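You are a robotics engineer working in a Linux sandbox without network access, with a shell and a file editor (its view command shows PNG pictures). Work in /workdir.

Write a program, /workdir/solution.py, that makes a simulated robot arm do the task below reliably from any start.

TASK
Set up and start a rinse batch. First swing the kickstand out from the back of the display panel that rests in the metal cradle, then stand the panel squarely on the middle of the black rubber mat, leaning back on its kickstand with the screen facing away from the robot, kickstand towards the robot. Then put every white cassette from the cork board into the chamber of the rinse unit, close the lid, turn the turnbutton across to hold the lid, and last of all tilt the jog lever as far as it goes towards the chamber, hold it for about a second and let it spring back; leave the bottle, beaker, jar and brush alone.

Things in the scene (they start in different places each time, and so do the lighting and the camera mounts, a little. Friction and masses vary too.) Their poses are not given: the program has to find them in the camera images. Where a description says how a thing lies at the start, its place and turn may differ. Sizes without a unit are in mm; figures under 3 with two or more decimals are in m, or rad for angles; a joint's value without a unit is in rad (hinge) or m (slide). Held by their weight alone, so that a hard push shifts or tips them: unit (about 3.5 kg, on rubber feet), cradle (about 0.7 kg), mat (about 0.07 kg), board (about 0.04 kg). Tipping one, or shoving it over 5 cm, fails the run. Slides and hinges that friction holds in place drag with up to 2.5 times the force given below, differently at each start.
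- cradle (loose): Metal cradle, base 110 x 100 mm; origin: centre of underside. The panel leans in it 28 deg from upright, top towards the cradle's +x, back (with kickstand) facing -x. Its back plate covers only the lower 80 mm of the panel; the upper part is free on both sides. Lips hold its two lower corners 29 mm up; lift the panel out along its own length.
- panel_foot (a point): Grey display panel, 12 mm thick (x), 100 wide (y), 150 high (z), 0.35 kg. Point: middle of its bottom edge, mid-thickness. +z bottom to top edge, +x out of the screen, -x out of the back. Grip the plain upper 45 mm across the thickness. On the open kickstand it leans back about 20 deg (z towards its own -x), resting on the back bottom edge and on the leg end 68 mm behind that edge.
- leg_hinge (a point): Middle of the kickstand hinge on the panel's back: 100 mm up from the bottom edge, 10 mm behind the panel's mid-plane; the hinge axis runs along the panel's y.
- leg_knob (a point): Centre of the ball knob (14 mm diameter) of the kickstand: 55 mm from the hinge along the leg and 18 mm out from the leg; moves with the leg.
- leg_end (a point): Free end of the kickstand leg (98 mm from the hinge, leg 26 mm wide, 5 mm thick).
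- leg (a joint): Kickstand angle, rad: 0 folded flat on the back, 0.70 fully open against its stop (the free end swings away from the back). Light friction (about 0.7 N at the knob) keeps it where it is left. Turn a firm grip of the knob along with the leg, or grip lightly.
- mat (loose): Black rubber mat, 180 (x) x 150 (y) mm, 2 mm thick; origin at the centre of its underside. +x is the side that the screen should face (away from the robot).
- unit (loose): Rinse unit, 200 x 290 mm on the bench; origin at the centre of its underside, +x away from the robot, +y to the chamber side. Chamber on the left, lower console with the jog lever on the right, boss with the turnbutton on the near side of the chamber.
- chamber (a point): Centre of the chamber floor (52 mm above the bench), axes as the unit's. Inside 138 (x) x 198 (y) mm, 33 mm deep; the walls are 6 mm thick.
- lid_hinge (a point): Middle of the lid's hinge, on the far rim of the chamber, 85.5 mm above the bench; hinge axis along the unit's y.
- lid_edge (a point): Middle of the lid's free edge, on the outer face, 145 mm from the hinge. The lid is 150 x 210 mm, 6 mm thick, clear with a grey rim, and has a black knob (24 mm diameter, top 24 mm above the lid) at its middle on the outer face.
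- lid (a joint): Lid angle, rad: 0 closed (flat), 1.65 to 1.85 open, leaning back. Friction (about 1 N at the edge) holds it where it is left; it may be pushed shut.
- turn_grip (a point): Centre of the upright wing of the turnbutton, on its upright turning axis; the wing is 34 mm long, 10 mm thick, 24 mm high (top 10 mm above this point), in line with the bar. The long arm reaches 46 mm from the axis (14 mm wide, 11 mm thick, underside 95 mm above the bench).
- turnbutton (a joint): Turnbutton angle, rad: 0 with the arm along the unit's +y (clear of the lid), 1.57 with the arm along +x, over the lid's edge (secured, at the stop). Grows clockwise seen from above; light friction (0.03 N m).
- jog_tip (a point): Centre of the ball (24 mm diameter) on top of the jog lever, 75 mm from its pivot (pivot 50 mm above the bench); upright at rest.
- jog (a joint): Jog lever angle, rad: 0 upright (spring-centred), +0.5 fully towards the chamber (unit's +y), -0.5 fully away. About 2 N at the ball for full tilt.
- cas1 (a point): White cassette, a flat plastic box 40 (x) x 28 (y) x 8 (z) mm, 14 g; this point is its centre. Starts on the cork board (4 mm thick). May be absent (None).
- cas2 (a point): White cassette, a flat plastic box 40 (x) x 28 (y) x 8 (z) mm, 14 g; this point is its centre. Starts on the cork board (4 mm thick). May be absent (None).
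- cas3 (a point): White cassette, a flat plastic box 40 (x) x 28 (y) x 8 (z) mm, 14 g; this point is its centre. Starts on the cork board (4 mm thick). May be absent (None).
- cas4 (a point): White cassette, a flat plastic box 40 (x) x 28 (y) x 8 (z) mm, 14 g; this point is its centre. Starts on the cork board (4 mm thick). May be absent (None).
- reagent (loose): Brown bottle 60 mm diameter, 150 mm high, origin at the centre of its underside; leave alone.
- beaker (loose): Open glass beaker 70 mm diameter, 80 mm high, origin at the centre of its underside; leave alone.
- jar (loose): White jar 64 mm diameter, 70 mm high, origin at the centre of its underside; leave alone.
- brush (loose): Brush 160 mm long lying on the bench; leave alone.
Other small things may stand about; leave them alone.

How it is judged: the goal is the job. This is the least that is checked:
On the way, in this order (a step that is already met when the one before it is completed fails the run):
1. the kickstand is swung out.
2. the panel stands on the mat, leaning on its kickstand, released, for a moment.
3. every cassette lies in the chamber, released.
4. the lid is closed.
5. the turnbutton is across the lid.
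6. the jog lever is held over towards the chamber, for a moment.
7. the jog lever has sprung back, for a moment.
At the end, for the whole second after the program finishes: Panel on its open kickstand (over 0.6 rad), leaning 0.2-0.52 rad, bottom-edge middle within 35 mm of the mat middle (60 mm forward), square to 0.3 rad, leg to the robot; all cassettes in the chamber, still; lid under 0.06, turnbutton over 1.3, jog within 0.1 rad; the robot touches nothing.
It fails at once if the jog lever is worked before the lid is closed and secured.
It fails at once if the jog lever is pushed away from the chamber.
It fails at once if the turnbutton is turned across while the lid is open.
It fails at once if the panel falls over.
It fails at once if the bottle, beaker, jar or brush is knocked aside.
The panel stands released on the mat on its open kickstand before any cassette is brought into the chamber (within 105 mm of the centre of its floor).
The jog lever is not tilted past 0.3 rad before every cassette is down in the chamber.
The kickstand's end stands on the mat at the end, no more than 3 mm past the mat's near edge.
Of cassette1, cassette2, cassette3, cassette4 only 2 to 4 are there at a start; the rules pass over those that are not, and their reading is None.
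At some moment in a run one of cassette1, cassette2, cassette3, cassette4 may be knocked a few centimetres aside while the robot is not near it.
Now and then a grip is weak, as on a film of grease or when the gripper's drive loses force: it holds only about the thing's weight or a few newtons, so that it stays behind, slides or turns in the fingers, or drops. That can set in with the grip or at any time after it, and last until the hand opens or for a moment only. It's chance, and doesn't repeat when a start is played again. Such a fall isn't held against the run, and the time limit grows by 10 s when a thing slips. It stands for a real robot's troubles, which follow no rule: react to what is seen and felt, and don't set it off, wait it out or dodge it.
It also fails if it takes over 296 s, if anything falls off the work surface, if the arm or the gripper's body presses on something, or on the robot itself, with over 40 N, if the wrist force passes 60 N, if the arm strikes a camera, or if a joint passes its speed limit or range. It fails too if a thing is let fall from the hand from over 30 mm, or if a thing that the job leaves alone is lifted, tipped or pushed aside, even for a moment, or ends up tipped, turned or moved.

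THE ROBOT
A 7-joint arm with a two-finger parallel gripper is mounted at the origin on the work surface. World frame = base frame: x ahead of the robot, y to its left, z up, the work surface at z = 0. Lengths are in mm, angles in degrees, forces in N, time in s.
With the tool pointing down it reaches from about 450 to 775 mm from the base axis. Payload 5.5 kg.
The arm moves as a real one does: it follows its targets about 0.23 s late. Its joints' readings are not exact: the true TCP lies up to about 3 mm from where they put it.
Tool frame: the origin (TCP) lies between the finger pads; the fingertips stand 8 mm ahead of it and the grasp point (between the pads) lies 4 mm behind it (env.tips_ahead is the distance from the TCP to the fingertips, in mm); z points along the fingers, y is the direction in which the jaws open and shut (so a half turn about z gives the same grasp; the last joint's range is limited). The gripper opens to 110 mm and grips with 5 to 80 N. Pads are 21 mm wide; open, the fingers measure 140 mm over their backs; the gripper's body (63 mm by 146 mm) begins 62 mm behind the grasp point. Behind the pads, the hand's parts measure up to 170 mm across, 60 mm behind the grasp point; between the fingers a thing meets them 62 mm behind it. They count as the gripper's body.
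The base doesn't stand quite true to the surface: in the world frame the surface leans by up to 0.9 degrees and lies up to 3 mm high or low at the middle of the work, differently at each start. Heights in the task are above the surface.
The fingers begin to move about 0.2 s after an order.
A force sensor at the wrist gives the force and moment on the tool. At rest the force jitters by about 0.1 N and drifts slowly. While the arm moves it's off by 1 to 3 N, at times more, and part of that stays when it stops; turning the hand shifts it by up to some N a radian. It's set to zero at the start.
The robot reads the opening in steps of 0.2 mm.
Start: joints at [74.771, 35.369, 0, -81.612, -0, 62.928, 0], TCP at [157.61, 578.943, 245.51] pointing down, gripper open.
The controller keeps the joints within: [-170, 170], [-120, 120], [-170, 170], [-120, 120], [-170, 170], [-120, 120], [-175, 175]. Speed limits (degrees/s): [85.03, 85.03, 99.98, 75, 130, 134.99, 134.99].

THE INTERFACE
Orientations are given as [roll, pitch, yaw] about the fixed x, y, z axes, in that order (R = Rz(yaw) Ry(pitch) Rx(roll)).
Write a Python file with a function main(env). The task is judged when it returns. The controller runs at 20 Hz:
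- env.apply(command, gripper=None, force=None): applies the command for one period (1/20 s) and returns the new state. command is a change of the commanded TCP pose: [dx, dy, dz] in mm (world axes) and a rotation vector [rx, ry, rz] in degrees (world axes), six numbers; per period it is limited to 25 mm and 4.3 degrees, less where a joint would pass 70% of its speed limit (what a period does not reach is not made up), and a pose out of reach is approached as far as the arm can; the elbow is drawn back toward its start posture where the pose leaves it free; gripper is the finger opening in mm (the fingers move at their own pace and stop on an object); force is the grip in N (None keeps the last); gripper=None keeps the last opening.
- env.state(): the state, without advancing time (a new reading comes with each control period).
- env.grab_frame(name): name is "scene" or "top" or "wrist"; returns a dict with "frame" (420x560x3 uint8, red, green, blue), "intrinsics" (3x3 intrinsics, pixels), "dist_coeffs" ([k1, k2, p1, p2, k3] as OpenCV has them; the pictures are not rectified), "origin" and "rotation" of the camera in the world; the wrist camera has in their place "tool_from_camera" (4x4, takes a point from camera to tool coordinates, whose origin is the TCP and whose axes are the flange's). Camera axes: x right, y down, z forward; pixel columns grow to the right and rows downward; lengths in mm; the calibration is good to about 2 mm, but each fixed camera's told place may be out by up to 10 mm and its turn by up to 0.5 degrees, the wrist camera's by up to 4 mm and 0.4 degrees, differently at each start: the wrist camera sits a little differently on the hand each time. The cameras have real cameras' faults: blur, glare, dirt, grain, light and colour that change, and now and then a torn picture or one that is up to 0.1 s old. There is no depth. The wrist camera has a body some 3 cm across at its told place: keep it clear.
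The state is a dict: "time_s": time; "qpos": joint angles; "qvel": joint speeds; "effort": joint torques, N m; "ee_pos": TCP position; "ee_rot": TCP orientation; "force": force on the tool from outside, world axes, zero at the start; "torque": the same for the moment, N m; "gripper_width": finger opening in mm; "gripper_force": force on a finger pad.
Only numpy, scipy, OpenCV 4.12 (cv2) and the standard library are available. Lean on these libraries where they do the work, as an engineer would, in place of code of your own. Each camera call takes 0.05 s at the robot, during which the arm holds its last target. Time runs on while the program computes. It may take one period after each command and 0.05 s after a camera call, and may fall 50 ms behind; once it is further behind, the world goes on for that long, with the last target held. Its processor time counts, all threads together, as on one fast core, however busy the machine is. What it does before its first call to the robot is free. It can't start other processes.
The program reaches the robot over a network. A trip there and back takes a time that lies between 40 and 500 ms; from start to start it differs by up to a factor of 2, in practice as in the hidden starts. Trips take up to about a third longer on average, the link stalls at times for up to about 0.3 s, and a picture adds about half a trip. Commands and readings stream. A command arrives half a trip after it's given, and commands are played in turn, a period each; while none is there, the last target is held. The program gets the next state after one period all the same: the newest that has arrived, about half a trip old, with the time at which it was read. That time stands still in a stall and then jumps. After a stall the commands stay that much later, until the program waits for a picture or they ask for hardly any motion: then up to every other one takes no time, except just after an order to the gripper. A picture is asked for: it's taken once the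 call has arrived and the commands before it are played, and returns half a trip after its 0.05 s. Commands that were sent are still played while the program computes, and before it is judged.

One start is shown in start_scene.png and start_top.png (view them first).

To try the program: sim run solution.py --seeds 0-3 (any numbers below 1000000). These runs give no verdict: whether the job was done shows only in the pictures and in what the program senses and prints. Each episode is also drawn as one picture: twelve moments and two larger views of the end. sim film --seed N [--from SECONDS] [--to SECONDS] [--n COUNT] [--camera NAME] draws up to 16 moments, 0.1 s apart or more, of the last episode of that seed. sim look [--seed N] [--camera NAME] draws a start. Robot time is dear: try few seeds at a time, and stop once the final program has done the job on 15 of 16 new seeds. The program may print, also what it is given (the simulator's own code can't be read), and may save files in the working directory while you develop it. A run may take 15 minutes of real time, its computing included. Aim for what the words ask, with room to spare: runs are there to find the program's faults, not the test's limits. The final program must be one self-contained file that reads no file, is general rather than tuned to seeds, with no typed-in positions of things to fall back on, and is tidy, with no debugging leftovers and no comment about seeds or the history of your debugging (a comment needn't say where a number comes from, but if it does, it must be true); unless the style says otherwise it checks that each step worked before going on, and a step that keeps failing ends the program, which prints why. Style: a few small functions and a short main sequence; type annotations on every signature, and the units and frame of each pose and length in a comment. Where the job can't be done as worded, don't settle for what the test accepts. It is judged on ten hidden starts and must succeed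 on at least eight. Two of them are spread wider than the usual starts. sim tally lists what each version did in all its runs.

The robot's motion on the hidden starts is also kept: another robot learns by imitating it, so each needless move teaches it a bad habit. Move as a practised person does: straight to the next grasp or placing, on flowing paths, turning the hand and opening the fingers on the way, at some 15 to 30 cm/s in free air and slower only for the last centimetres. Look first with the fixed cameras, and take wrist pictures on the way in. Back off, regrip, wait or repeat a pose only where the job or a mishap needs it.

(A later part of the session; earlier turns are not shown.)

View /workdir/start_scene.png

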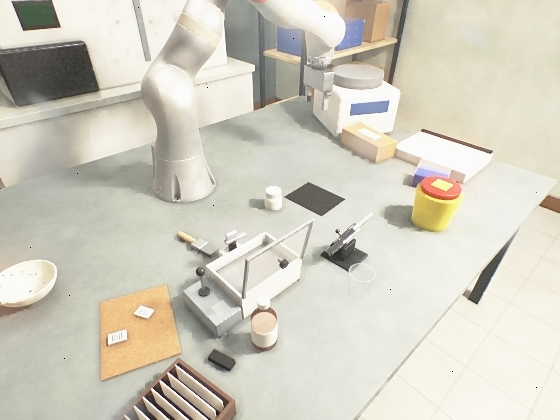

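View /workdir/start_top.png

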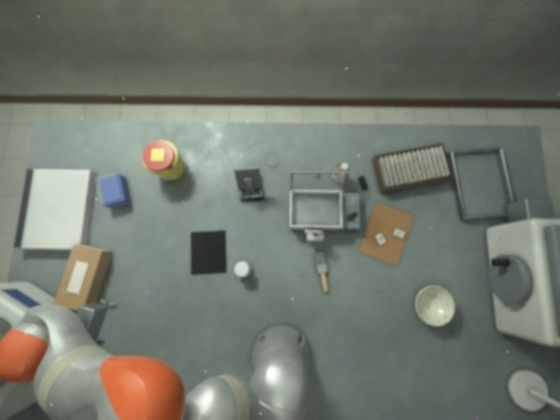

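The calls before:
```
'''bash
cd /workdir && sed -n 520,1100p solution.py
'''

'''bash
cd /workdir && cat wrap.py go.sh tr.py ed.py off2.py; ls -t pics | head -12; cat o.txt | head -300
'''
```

```text
        return None
    (u0, v0), (u1, v1) = corner - search, corner + size + search
    image = cv2.GaussianBlur(channel(view.image[v0:v1, u0:u1]), (0, 0), 0.5)
    shift, weights, bloom, score = align(cv2.GaussianBlur(cover, (0, 0), BLUR[view.camera]), keep, image, search)
    nearness = patches(nearness[FINE // 2::FINE, FINE // 2::FINE])[keep]
    depth = np.maximum((nearness > 0).sum(1), 1) / np.maximum(nearness.sum(1), 1e-4)
    centres = patches(np.mgrid[:width, :height].T)[keep].mean(1) + corner
    anchors = np.c_[centres, np.ones(len(centres))] @ np.linalg.inv(view.intrinsics).T * depth
    scale = (centres - centres.mean(0)) * (view.camera != "wrist")
    slack = (weights @ np.dstack([0.3 * bloom, 0.02 * scale])).reshape(-1, 2)
    return Match(at(np.linalg.inv(pose), anchors), centres + shift, weights, slack, score)


# ---------------------------------------------------------------- the estimate of the scene

# Expected errors. Cameras: shift (mm) and turn (degrees) in their own frames. Bench: height (mm)
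# and lean about the world's x and y (degrees).
SPREAD = {"top": [4, 4, 4, 0.2, 0.2, 0.2], "scene": [4, 4, 4, 0.2, 0.2, 0.2],
          "wrist": [2, 2, 2, 0.2, 0.2, 0.2], "bench": [2, 0.4, 0.4]}
WORK_RADII = (380, 800)  # mm from the base axis, between which things are looked for


class World:
    """Camera errors, the bench and the things' places (x, y in mm, yaw in degrees, on the bench)."""

    def __init__(self) -> None:
        self.values = {name: np.zeros(len(spread)) for name, spread in SPREAD.items()}
        self.sightings: dict[tuple[int, str], tuple[View, str | Frame, Match]] = {}
        self.touches: list[Array] = []  # mm, world: points known to lie on the bench

    def camera(self, view: View) -> Frame:
        """The world in the frame of the view's camera."""
        error = self.values[view.camera]
        return np.linalg.inv(view.told @ frame(error[:3], error[3:]))

    def bench(self) -> Frame:
        """The bench's surface; its height is counted at the middle of the arm's reach."""
        height, about_x, about_y = self.values["bench"]
        return frame((550, 0, height), (about_x, about_y, 0)) @ frame((-550, 0, 0))

    def place(self, spot: Vector, height: float = 0) -> Frame:
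        """The pose of a place (x, y, yaw) at a height (mm) over the bench."""
        return self.bench() @ frame((spot[0], spot[1], height), (0, 0, spot[2]))

    def pose(self, name: str) -> Frame:
        """The pose of a thing."""
        return self.place(self.values[name])

    def see(self, view: View, name: str, search: int, hiding: Sequence[tuple[Shape, Frame]] = ()) -> float:
        """Match a thing in a view, within `search` px, and note the sighting; returns its score."""
        camera = self.camera(view)
        found = match(view, SHAPES[name], camera @ self.pose(name), [(s, camera @ t) for s, t in hiding],
                      search, orange if name == "board" else grey)
        if found:
            self.sightings[id(view), name] = view, name, found
        return found.score if found else 0.0

    def see_hand(self, view: View, arm: Arm, search: int) -> None:
        """Match the resting hand in a view, which ties that camera to the robot."""
        shape = gripper_shape(arm.width()) + ([] if view.camera == "wrist" else FLANGE)
        found = match(view, shape, self.camera(view) @ arm.tool(), [], search)
        if found:
            self.sightings[id(view), "hand"] = view, arm.tool(), found

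    def fit(self) -> None:
        """Adjust all values to the sightings and touches."""
        names = list(self.values)
        cuts = np.cumsum([len(self.values[n]) for n in names])[:-1]
        prior = np.concatenate([self.values[n] * (n not in SPREAD) for n in names])
        spread = np.concatenate([SPREAD.get(n, [50, 50, 20]) for n in names])
        terms = [(view, np.linalg.inv(view.told), thing, m, np.linalg.solve(m.slack.T @ m.slack + np.eye(2), m.slack.T))
                 for view, thing, m in self.sightings.values()]

        def residuals(vector: Array) -> Array:
            self.values = dict(zip(names, np.split(vector, cuts)))
            poses = {n: self.pose(n) for n in names if n not in SPREAD}
            undo = {n: np.linalg.inv(frame(self.values[n][:3], self.values[n][3:])) for n in BLUR}
            errors = []
            for view, told, thing, found, absorb in terms:
                pose = undo[view.camera] @ told @ (poses[thing] if isinstance(thing, str) else thing)
                error = (found.weights @ (project(view, at(pose, found.points)) - found.pixels)[..., None]).ravel()
                errors.append(error - found.slack @ (absorb @ (2 * np.tanh(error / 2))))
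            heights = at(np.linalg.inv(self.bench()), np.reshape(self.touches, (-1, 3)))[:, 2]
            return np.r_[np.arcsinh(np.concatenate(errors)), heights / 0.3, (vector - prior) / spread]

        start = np.concatenate([self.values[n] for n in names])
        residuals(least_squares(residuals, start, method="lm", x_scale=spread, ftol=2e-3).x)


def overhead(world: World, view: View, image: Array, plane: Frame, half: int, cell: float) -> Array:
    """One channel of a view resampled on the x-y plane of `plane`: columns along x and rows along
    y, `half` cells of `cell` mm either way from its origin."""
    corner = world.camera(view) @ plane @ frame((-half * cell, -half * cell, 0))
    warp = view.intrinsics @ corner[:3, [0, 1, 3]] * [cell, cell, 1]
    return cv2.warpPerspective(image, warp, (2 * half + 1,) * 2, flags=cv2.INTER_LINEAR | cv2.WARP_INVERSE_MAP,
                               borderMode=cv2.BORDER_REPLICATE)


def outline_templates(half_size: Vector, bright: Vector, dark: Vector, yaws: Iterable[int], cell: float) -> dict[int, Array]:
    """For each yaw (degrees), a template of a rectangle with a bright and a dark band at those
    distances outside its outline (mm), on cells of `cell` mm."""
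    half = int((np.hypot(*half_size) + max(*bright, *dark)) / cell)
    y, x = np.mgrid[-half:half + 1, -half:half + 1] * cell
    templates = {}
    for yaw in yaws:
        outside = (np.abs(at(frame(turn=(0, 0, -yaw)), np.dstack([x, y, 0 * x]))[..., :2]) - half_size).max(2)
        plus, minus = ((outside >= low) & (outside < high) for low, high in (bright, dark))
        templates[yaw] = cv2.GaussianBlur((plus / plus.sum() - minus / minus.sum()).astype("f4"), (0, 0), 0.8)
    return templates


def best_outline(image: Array, templates: dict[int, Array], centre: Vector, cell: float) -> tuple[Array, float]:
    """The place (x, y in mm, yaw in degrees) and score of the best template in an overhead image
    around `centre` (mm, bench frame)."""
    scores = np.array([cv2.matchTemplate(image, template, cv2.TM_CCORR) for template in templates.values()])
    x, y = (c + cell * (np.arange(scores.shape[1]) - scores.shape[1] // 2) for c in centre[:2])
    radius = np.hypot(x, y[:, None])
    scores[:, (radius < WORK_RADII[0]) | (radius > WORK_RADII[1])] = -np.inf
    turn, row, column = np.unravel_index(scores.argmax(), scores.shape)
    return np.array([x[column], y[row], list(templates)[turn]]), float(scores.max())


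def find_flat_things(world: World, top: View) -> None:
    """Rough places of the mat (dark), the board (orange) and the unit (a thin bright rim)."""
    brightness = log_grey(top.image)
    ridges = np.minimum(cv2.morphologyEx(brightness, cv2.MORPH_TOPHAT, np.ones((5, 5))), 0.2)
    tint = orange(top.image) / (grey(top.image) + 10)
    for name, image, height, half_size, bright, dark, yaws in (
            ("mat", brightness, 2, (90, 75), (4, 20), (-60, -4), range(-42, 43, 6)),
            ("board", tint, 4, (115, 85), (-30, -4), (4, 20), range(-90, 90, 8)),
            ("unit", ridges, 85, (72, 102), (-4, 4), (-30, -10), range(-30, 31, 3))):
        flat = overhead(world, top, image, world.place((800, 0, 0), height), 190, 4)
        world.values[name], _ = best_outline(flat, outline_templates(half_size, bright, dark, yaws, 4), (800, 0), 4)


def edge_maps(view: View) -> Array:
    """How clearly an edge runs near each pixel, for twelve directions."""
    smooth = cv2.GaussianBlur(log_grey(view.image), (0, 0), 1)
    right, down = cv2.Sobel(smooth, -1, 1, 0) / 8, cv2.Sobel(smooth, -1, 0, 1) / 8
    maps = []
    for angle in np.arange(12, dtype="f4") * np.pi / 12:
        cos, sin = np.cos(angle), np.sin(angle)
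        edge = np.maximum(np.abs(down * cos - right * sin) - 2 * np.abs(right * cos + down * sin), 0)
        maps.append(cv2.blur(cv2.dilate(edge / (edge + 0.04), np.ones((3, 3))), (3, 3)))
    return np.array(maps)


def best_cradle(world: World, views: list[tuple[View, Array]], spots: Array, yaws: Array) -> Array:
    """Of those spots (mm, bench frame) and yaws (degrees), the place at which the outlines of the
    cradle's base and of the panel lie best on the views' edge maps."""
    base = np.array([(-55, -50, 4), (55, -50, 4), (55, 50, 4), (-55, 50, 4), (-55, -50, 4)])
    panel = at(SEAT, [(0, -50, 20), (0, -50, 150), (0, 50, 150), (0, 50, 20)])
    samples = np.array([np.linspace(a, b, 11)[1::2] for line in (base, panel) for a, b in zip(line, line[1:])])
    scores = np.zeros((len(yaws), len(spots)))
    for view, maps in views:
        lens = view.intrinsics @ (world.camera(view) @ world.bench())[:3]
        origins = at(lens, spots).astype("f4").T[:, None, None]
        for i, yaw in enumerate(yaws):
            u, v, w = origins + np.moveaxis(at(frame(turn=(0, 0, yaw)), samples) @ lens[:, :3].T, 2, 0).astype("f4")[..., None]
            u, v = u / w + 0.5, v / w + 0.5
            way = np.rint(np.arctan2(v[:, -1:] - v[:, :1], u[:, -1:] - u[:, :1]) * 12 / np.pi).astype(int) % 12
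            index = (way * maps.shape[1] + v.astype(int)) * maps.shape[2] + u.astype(int)
            scores[i] += maps.take(index, mode="clip").mean((0, 1))
    turn, spot = np.unravel_index(scores.argmax(), scores.shape)
    return np.r_[spots[spot, :2], yaws[turn]]


def find_cradle(world: World, views: Iterable[View]) -> None:
    """Rough place of the cradle: a coarse search of the free bench, then a fine one."""
    edges = [(view, edge_maps(view)) for view in views]
    spots = np.mgrid[200:800:10, -650:700:10, 0:1].reshape(3, -1).T  # mm, bench frame
    radius = np.linalg.norm(spots, axis=1)
    free = (radius > WORK_RADII[0]) & (radius < WORK_RADII[1])
    for name, room in (("unit", 160), ("mat", 110), ("board", 130)):
        free &= np.linalg.norm(spots[:, :2] - world.values[name][:2], axis=1) > room
    x, y, yaw = best_cradle(world, edges, spots[free], np.arange(-60, 81, 10))
    spots = np.mgrid[-10:11:2, -10:11:2, 0:1].reshape(3, -1).T + (x, y, 0)
    world.values["cradle"] = best_cradle(world, edges, spots, yaw + np.arange(-10, 11, 2))


def see_things(world: World, views: Iterable[View], names: Sequence[str], search: int) -> dict[str, float]:
    """Match those things in the fixed views and refit; returns each thing's total score."""
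    scores = dict.fromkeys(names, 0.0)
    for view, name in product(views, names):
        hiding = [(SHAPES["unit"] + OPEN_LID, world.pose("unit"))] if name in ("mat", "cradle") else []
        if name == "mat" and "cradle" in world.values:
            hiding.append((SHAPES["cradle"], world.pose("cradle")))
        scores[name] += world.see(view, name, search, hiding)
    world.fit()
    return scores


def lit(view: View) -> bool:
    """Whether a picture is bright enough to measure in."""
    return bool(np.median(view.image) > 12)


def survey(arm: Arm, world: World) -> dict[str, View]:
    """Find everything from the start pose; returns the fixed cameras' views."""
    views = {camera: take_view(arm, camera, 3) for camera in ("top", "scene")}
    wrist = take_view(arm, "wrist")
    find_flat_things(world, views["top"])
    for search in (7, 2):
        see_things(world, views.values(), ["mat", "board", "unit"], search)
    find_cradle(world, views.values())
    for search in (4, 1):
        world.see_hand(views["scene"], arm, search)
        if lit(wrist):
            world.see_hand(wrist, arm, 2 * search - 1)
        see_things(world, views.values(), ["cradle"], search // 2)
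    for name, score in see_things(world, views.values(), list(SHAPES), 0).items():
        if score < 20:
            raise StepFailed(f"the {name} was not found in the pictures")
    return views


def look_closer(arm: Arm, world: World, name: str) -> None:
    """With the hand near a thing, refine the estimate from the scene and wrist cameras."""
    arm.settle()
    scene, wrist = take_view(arm, "scene"), take_view(arm, "wrist")
    for search in (9, 1, 0):
        world.see_hand(scene, arm, min(search, 5))
        if lit(wrist):
            world.see(wrist, name, search, [(gripper_shape(arm.width()), arm.tool())])
        world.fit()


def room_for_hand(world: World, pose: Frame, opening: float) -> float:
    """The gap (mm) between the hand, at that tool pose and opening, and the unit with its lid open."""
    spheres = hand_spheres(opening)
    centres = at(np.linalg.inv(world.pose("unit")) @ pose, spheres[:, :3])
    return float((distance(centres, SHAPES["unit"] + OPEN_LID) - spheres[:, 3]).min())


# ---------------------------------------------------------------- the kickstand and the panel

def centre_grip(arm: Arm, size: float, force: float) -> Array:
    """Pinch a thing `size` mm wide. If one finger meets it first, move over until both hold it.
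    Returns that move (mm, world)."""
    before, across = arm.state["force"], arm.tool()[:3, 1]
    arm.pinch(size, force)
    gap, push = arm.width() - size, (arm.state["force"] - before) @ across
    if gap < 1.5 or abs(push) < 1.5:
        return np.zeros(3)
    shift = across * np.sign(push) * gap / 2
    arm.move(frame(shift) @ arm.tool(), SLOW)
    arm.wait(0.6, lambda: arm.width() < size + 1)
    return shift


def knob_grip(cradle: Frame, angle: float, tilt: float, back: float = 0) -> Frame:
    """Tool pose for the knob with the leg at `angle` and the hand at `tilt` (degrees), `back` mm
    out from the leg. The knob sits a little forward in the pads, so that they clear the leg."""
    outward = at(frame(turn=(0, 28 + angle, 0)), (-back, 0, 0))
    return cradle @ hand(at(SEAT, on_leg(angle)) + outward, 0, tilt) @ frame((2.5, 0, 0))


def open_kickstand(arm: Arm, world: World) -> Frame:
    """Swing the kickstand out to its stop; returns the cradle's pose as last felt."""
    cradle = world.pose("cradle")
    tilt = next((t for t in (-15, -10, -5, 0, 5) if all(
        reachable(knob_grip(cradle, a, t, back)) for a in (LEG_FOLDED, LEG_OPEN) for back in (0, 35))), 10)
    hover = frame((0, 0, 35)) @ knob_grip(cradle, LEG_FOLDED, tilt, 35)
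    arm.via(frame((0, 0, 95)) @ hover, blend=70, opening=44)
    arm.move(hover)
    look_closer(arm, world, "cradle")
    cradle, angle = world.pose("cradle"), LEG_FOLDED
    for _ in range(5):
        inward = at(frame(turn=(0, 0, world.values["cradle"][2])) @ frame(turn=(0, 28 + angle, 0)), (1, 0, 0))
< truncated lines 270-304 >
...    world.pose("mat") @ frame((ahead, 0, 2), (0, -lean, 0)) @ frame((6, 0, 0)))
              for lean in (18, 14, 10, 6) for ahead in (16, 28, 38)]  # back edge `ahead` mm past the middle

    for (_, grip, size, opening), (_, stand) in sorted(product(grips, stands), key=lambda pair: pair[0][0] + pair[1][0]):
        poses = stand @ grip, seat @ grip, seat @ frame((0, 0, 36)) @ grip
        if all(map(reachable, poses)) and all(room_for_hand(world, pose, opening) > 12 for pose in poses):
            return PanelPlan(grip, size, opening, stand)
    raise StepFailed("no grip on the panel is within reach at both the cradle and the mat")


def lift_panel(arm: Arm, seat: Frame, plan: PanelPlan) -> bool:
    """Take the panel out of the cradle and carry it to just over the mat; False if it stays behind."""
    grasp = seat @ plan.grip
    if plan.size == 100:
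        arm.via(seat @ frame((-40, 0, 0)) @ plan.grip, NEAR, opening=plan.opening)
    else:
        if arm.state["ee_pos"][2] < at(seat, (0, 0, 150))[2]:
            arm.via(raised(arm, arm.coords[2] + 55), blend=30)
        arm.via(seat @ frame((0, 0, 68)) @ plan.grip, blend=20, opening=plan.opening)
        arm.via(seat @ frame((0, 0, 25)) @ plan.grip, NEAR)
    if arm.move(grasp, 70, resistance=7):
        raise StepFailed("the fingers ran into the panel")
    seat = frame(centre_grip(arm, plan.size, 8)) @ seat
    if arm.holds(plan.size):
        arm.grip = 40
        out = seat @ frame((0, 0, 62)) @ plan.grip
        arm.via(seat @ frame((0, 0, 36)) @ plan.grip, 70)
        arm.via(out, NEAR, blend=12)
        arm.via(frame((0, 0, 62)) @ out, 200, blend=30)
        arm.via(frame((0, 0, 125)) @ plan.stand @ plan.grip, 240)
        # With a light grip the panel slides in the fingers rather than press hard on the mat.
        arm.via(plan.stand @ frame((0, 0, 45)) @ plan.grip, 180, grip=8)
        arm.move(plan.stand @ frame((0, 0, 11)) @ plan.grip, 90, until=lambda: not arm.holds(plan.size))
        if arm.holds(plan.size):
            return True
        if np.linalg.norm((arm.state["ee_pos"] - out[:3, 3])[:2]) > 30:
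            raise StepFailed("the panel slipped out of the fingers on the way to the mat")
    arm.release(plan.opening)
    return False


def stand_panel(arm: Arm, world: World, cradle: Frame) -> None:
    """Move the panel from the cradle to the mat and let it go there."""
    plan = plan_panel(world, cradle @ SEAT)
    unloaded = arm.state["force"][2]
    if not any(lift_panel(arm, cradle @ SEAT, plan) for _ in range(3)):
        raise StepFailed("the panel kept slipping out of the fingers in the cradle")
    landed = min(arm.state["force"][2], unloaded) + 3.5  # N: the mat has taken the panel's weight
    if not arm.move(plan.stand @ frame((0, 0, -16)) @ plan.grip, 14, until=lambda: arm.state["force"][2] > landed):
        raise StepFailed("the panel did not meet the mat")
    if not arm.holds(plan.size):
        raise StepFailed("the panel was lost while it was set down")
    arm.release(min(plan.opening + 10, 110))
    arm.via(plan.stand @ frame((0, 0, 80)) @ plan.grip, 150, blend=25)


# ---------------------------------------------------------------- the cassettes

CASSETTE = np.array([20.0, 14, 4])  # mm, half sizes
CASSETTE_TEMPLATES = outline_templates(CASSETTE[:2], (-5, 0), (0, 5), range(0, 180, 4), 1.25)
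CARRY_Z = 170.0  # mm over the bench: TCP height that clears the jog lever and the turnbutton


class Cassette(NamedTuple):
    """Where a cassette lies."""
    spot: Array  # x, y (mm) and yaw (degrees), bench frame
    support: float  # mm over the bench
    score: float  # its contrast


def log_blue(view: View) -> Array:
    """The channel in which white stands out most from cork, on a scale of contrasts."""
    return np.log(view.image[..., 2] + 15)


def bare_board(world: World, view: View) -> Array:
    """The view's blue channel as it would be without the cassettes."""
    corners = np.array(list(product((-1, 1), (-1, 1), [1]))) * (BOARD_SIZE - (3, 3, 0))
    outline = cv2.convexHull(project(view, at(world.camera(view) @ world.pose("board"), corners)).round().astype("i4"))
    image = log_blue(view)
    inside = cv2.fillConvexPoly(np.zeros(image.shape, "u1"), outline, 1) > 0
    image[inside] = np.median(image[inside])
    return image


def blob_scores(image: Array) -> Array:
    """How much each cell (2 mm) of an overhead image looks like the middle of a cassette along x.
    One side may be bright too, as where two cassettes touch."""
    def means(size: tuple[int, int], offsets: Iterable[tuple[int, int]]) -> list[Array]:
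        blurred = cv2.blur(image, size)
        return [np.roll(blurred, offset, (1, 0)) for offset in offsets]

    quarters = means((9, 7), product((-5, 5), (-3, 3)))
    a, b = means((3, 13), [(-13, 0), (13, 0)])
    c, d = means((19, 3), [(0, -10), (0, 10)])
    second = np.max([np.minimum(np.maximum(a, b), np.maximum(c, d)), np.minimum(a, b), np.minimum(c, d)], axis=0)
    scores = (np.min(quarters, axis=0) + np.mean(quarters, axis=0)) / 2 - 0.7 * second - 0.3 * (a + b + c + d) / 4
    return np.pad(scores[14:-14, 14:-14], 14)


def find_cassettes(world: World, view: View, change: Array, centre: Vector, radius: float, support: float) -> list[Cassette]:
    """Cassettes, clearest first, on a surface `support` mm over the bench within `radius` mm of
    `centre` (bench frame). `change` is what the view shows over the bare scene."""
    half, height, peaks = int(radius / 2) + 14, support + CASSETTE[2], []
    for yaw in range(0, 180, 15):
        scores = blob_scores(overhead(world, view, change, world.place((*centre[:2], yaw), height), half, 2))
        for row, column in np.argwhere((scores > 0.08) & (scores == cv2.dilate(scores, np.ones((7, 7))))):
            x, y, _ = at(frame((*centre[:2], 0), (0, 0, yaw)), (2 * (column - half), 2 * (row - half), 0))
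            peaks.append((float(scores[row, column]), x, y))
    found: list[Cassette] = []
    for score, x, y in sorted(peaks, reverse=True)[:100]:
        if len(found) < 8 and all(np.hypot(*(other.spot[:2] - (x, y))) > 24 for other in found):
            close_up = overhead(world, view, change, world.place((x, y, 0), height), 30, 1.25)
            found.append(Cassette(best_outline(close_up, CASSETTE_TEMPLATES, (x, y), 1.25)[0], support, score))
    return found


def over_board(world: World, points: Array, margin: float = 0) -> Array:
    """Which of the points (mm, world) lie over the board, grown by `margin` mm."""
    return (np.abs(at(np.linalg.inv(world.pose("board")), points)[..., :2]) < BOARD_SIZE[:2] + margin).all(-1)


def cassettes_by_board(world: World, view: View, bare: Array, least: float, margin: float) -> list[Cassette]:
    """The cassettes with a contrast over `least`, on the board or within `margin` mm of it."""
    found = find_cassettes(world, view, log_blue(view) - bare, world.values["board"], 150 + margin, BOARD_SIZE[2])
    centres = [world.place(c.spot)[:3, 3] for c in found]
    return [c._replace(support=c.support * over_board(world, centre)) for c, centre in zip(found, centres)
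            if c.score > least and over_board(world, centre, margin)]


def find_stray(arm: Arm, world: World, bare: dict[str, Array]) -> list[Cassette]:
    """With the arm drawn aside, look for a cassette on the bench around the board or on the console."""
    unit = world.pose("unit")
    if not arm.legs:
        arm.via(raised(arm, CARRY_Z))
    arm.move(unit @ hand((-70, 170, 250), 90))
    arm.settle()
    for camera, least in (("top", 0.09), ("scene", 0.15)):
        view = take_view(arm, camera, 3)
        change, found = log_blue(view) - bare[camera], []
        for support, centre, radius in ((0, world.values["board"], 280), (CONSOLE_Z, at(unit, JOG_PIVOT), 120)):
            for cassette in find_cassettes(world, view, change, centre, radius, support):
                x, y, _ = at(np.linalg.inv(unit), world.place(cassette.spot)[:3, 3])
                on_console, on_bench = abs(x) < 75 and -183 < y < -105, y < -183 or (x < -75 and y < -50)
                if cassette.score > least and (on_console if support else on_bench):
                    found.append(cassette)
        if found:
            return [max(found, key=lambda c: c.score)]
    return []


def clutter_map(world: World, top: View) -> Callable[[Array], Array]:
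    """A function that gives, for points on the bench (mm, world), the distance (mm) to the nearest
    outline of anything other than the board and its cassettes."""
    plane, half, cell = world.pose("board"), 120, 3
    flat = cv2.GaussianBlur(overhead(world, top, log_grey(top.image), plane, half, cell), (0, 0), 1)
    y, x = np.abs(np.mgrid[-half:half + 1, -half:half + 1]) * cell
    edges = (np.hypot(*np.gradient(flat)) > 0.035) & ((x > BOARD_SIZE[0] + 10) | (y > BOARD_SIZE[1] + 10))
    room = cell * cv2.distanceTransform((~edges).astype("u1"), cv2.DIST_L2, 3)

    def lookup(points: Array) -> Array:
        column, row, _ = np.clip(at(np.linalg.inv(plane), points) / cell + half, 0, 2 * half).round().astype(int).T
        return room[row, column]

    return lookup


class Pick(NamedTuple):
    """A way to take a cassette."""
    grasp: Frame  # tool pose with the fingertips just over the surface
    size: float  # mm between the fingers
    cassette: Cassette
    on_board: bool  # whether both fingertips come down on the board


TIP_GAP = 2.5  # mm between the fingertips and the surface
JAW_GAP = 13.0  # mm by which the fingers open wider than the cassette


def plan_pick(world: World, targets: list[Cassette], others: list[Cassette], clutter: Callable[[Array], Array]) -> Pick:
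    """The grasp that leaves the fingers most room, by preference across a cassette's short side
    and on the cassette nearest to the unit."""
    options = []
    for cassette, turn in product(targets, (0, 90, 180, 270)):
        size = 2 * CASSETTE[1 if turn % 180 == 0 else 0]
        jaws = world.place(cassette.spot) @ hand((0, 0, 0), turn)
        reach = (size + JAW_GAP) / 2 + np.array([0, FINGER / 2, FINGER])
        tips = at(jaws, list(product((-10.5, 0, 10.5), np.r_[-reach, reach], [0])))
        support = max(cassette.support, BOARD_SIZE[2] * over_board(world, tips, 2).any())
        grasp = jaws @ frame((0, 0, -(support + TIP_GAP + TIPS)))
        gaps = [room_for_hand(world, frame((0, 0, 8)) @ grasp, size + JAW_GAP) - 3]
        for other in others:
            if np.linalg.norm(other.spot[:2] - cassette.spot[:2]) > 20:
                local = at(np.linalg.inv(world.place(other.spot)), tips)
                gaps.append((np.abs(local[:, :2]) - CASSETTE[:2]).max(1).min())
        heading = to_coords(grasp)[5]
        wrist_turn = heading - np.degrees(np.arctan2(grasp[1, 3], grasp[0, 3]))
        if abs(wrist_turn) < 155 and reachable(grasp):
            astray = (over_board(world, tips) != (cassette.support == BOARD_SIZE[2])).mean()
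            cost = (-10 * min(*gaps, 6) - 3 * min(*clutter(tips), 10) + size + 20 * astray + abs(heading - 90) / 20
                    + np.linalg.norm(cassette.spot[:2] - world.values["unit"][:2]) / 50)
            options.append((cost, min(gaps), Pick(grasp, size, cassette, over_board(world, tips, -2).all())))
    options = [option for option in options if option[1] > 0]
    if not options:
        raise StepFailed("there is no room for the fingers beside the remaining cassette")
    return min(options, key=lambda option: option[0])[2]


def hover_over(arm: Arm, pick: Pick) -> None:
    """Come down to a few centimetres over the grasp, with the fingers set for it."""
    high = arm.legs or arm.coords[2] > CARRY_Z - 10
    if high or np.linalg.norm(arm.coords[:2] - pick.grasp[:2, 3]) > 25:
        rise = CARRY_Z - pick.grasp[2, 3] if high else 90
        arm.via(frame((0, 0, rise)) @ pick.grasp, blend=80, opening=pick.size + JAW_GAP)
    arm.move(frame((0, 0, 45)) @ pick.grasp, opening=pick.size + JAW_GAP)


def take_cassette(arm: Arm, world: World, pick: Pick) -> bool:
    """Go down and close on the cassette. A surface that has not been touched yet is felt for."""
    feel = not world.touches or pick.cassette.support != BOARD_SIZE[2]
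    arm.via(frame((0, 0, 20)) @ pick.grasp, NEAR, blend=10, opening=pick.size + JAW_GAP)
    if arm.move(frame((0, 0, 2.5 * feel)) @ pick.grasp, SLOW, resistance=6):
        return False
    if feel:
        contact = arm.touch((0, 0, -1), 14, 1, TIP_GAP)
        if contact is None:
            raise StepFailed("the surface under the cassette was not where it was seen")
    arm.pinch(pick.size, 12)
    if feel and pick.on_board:
        world.touches.append(contact - (0, 0, TIPS + BOARD_SIZE[2]))
        world.fit()
    return 25 < arm.width() < 43


def deliver(arm: Arm, world: World, slot: float) -> bool:
    """Carry the cassette to `slot` (mm along the unit's y) and let it go, just high enough to clear
    one that has strayed there. False if it is lost before it is down between the walls."""
    unit, size = world.pose("unit"), arm.width()
    drop = unit @ hand((-15, slot, FLOOR_Z + 10 + TIP_GAP + TIPS), 90)
    arm.via(raised(arm, CARRY_Z), blend=60)
    arm.via(unit @ hand((-25, slot, CARRY_Z), 90), blend=55)
    arm.via(frame((0, 0, 16)) @ drop, 180)
    arm.move(drop, 70, resistance=6, until=lambda: arm.width() < size - 8)
    if np.linalg.norm(arm.state["ee_pos"] - drop[:3, 3]) > 45:
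        return False
    arm.release(size + 10)
    arm.via(raised(arm, CARRY_Z), blend=45)
    return True


def load_cassettes(arm: Arm, world: World, start: dict[str, View]) -> None:
    """Put every cassette from the board into the chamber."""
    bare = {camera: bare_board(world, view) for camera, view in start.items()}
    seen = cassettes_by_board(world, start["scene"], bare["scene"], 0.08, 0)
    clutter = clutter_map(world, start["top"])
    least = max((c.score for c in seen), default=0) / 2
    slots = list(np.linspace(66, -66, min(sum(c.score > least for c in seen), 4)))
    if not slots:
        raise StepFailed("no cassette was found on the board")

    def look() -> list[Cassette]:
        return cassettes_by_board(world, take_view(arm, "scene"), bare["scene"], least, 45)[:len(slots)]

    lying, misses, calibrated = look(), 0, False
    fell_by_chamber = 0  # cassettes lost so near the chamber that they may lie anywhere in it
    x, y, _ = at(np.linalg.inv(world.pose("unit")), arm.state["ee_pos"])
    arm.via(world.pose("unit") @ hand((min(x, -50), min(y, 260), 215), 90), blend=120)
    while slots:
        if misses > 7:
            raise StepFailed("the cassettes keep being missed or dropped")
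        stray = not lying
        lying = lying or find_stray(arm, world, bare)
        if not lying:
            if len(slots) > fell_by_chamber:
                raise StepFailed("a cassette has gone missing")
            return
        pick = plan_pick(world, lying, lying, clutter)
        hover_over(arm, pick)
```

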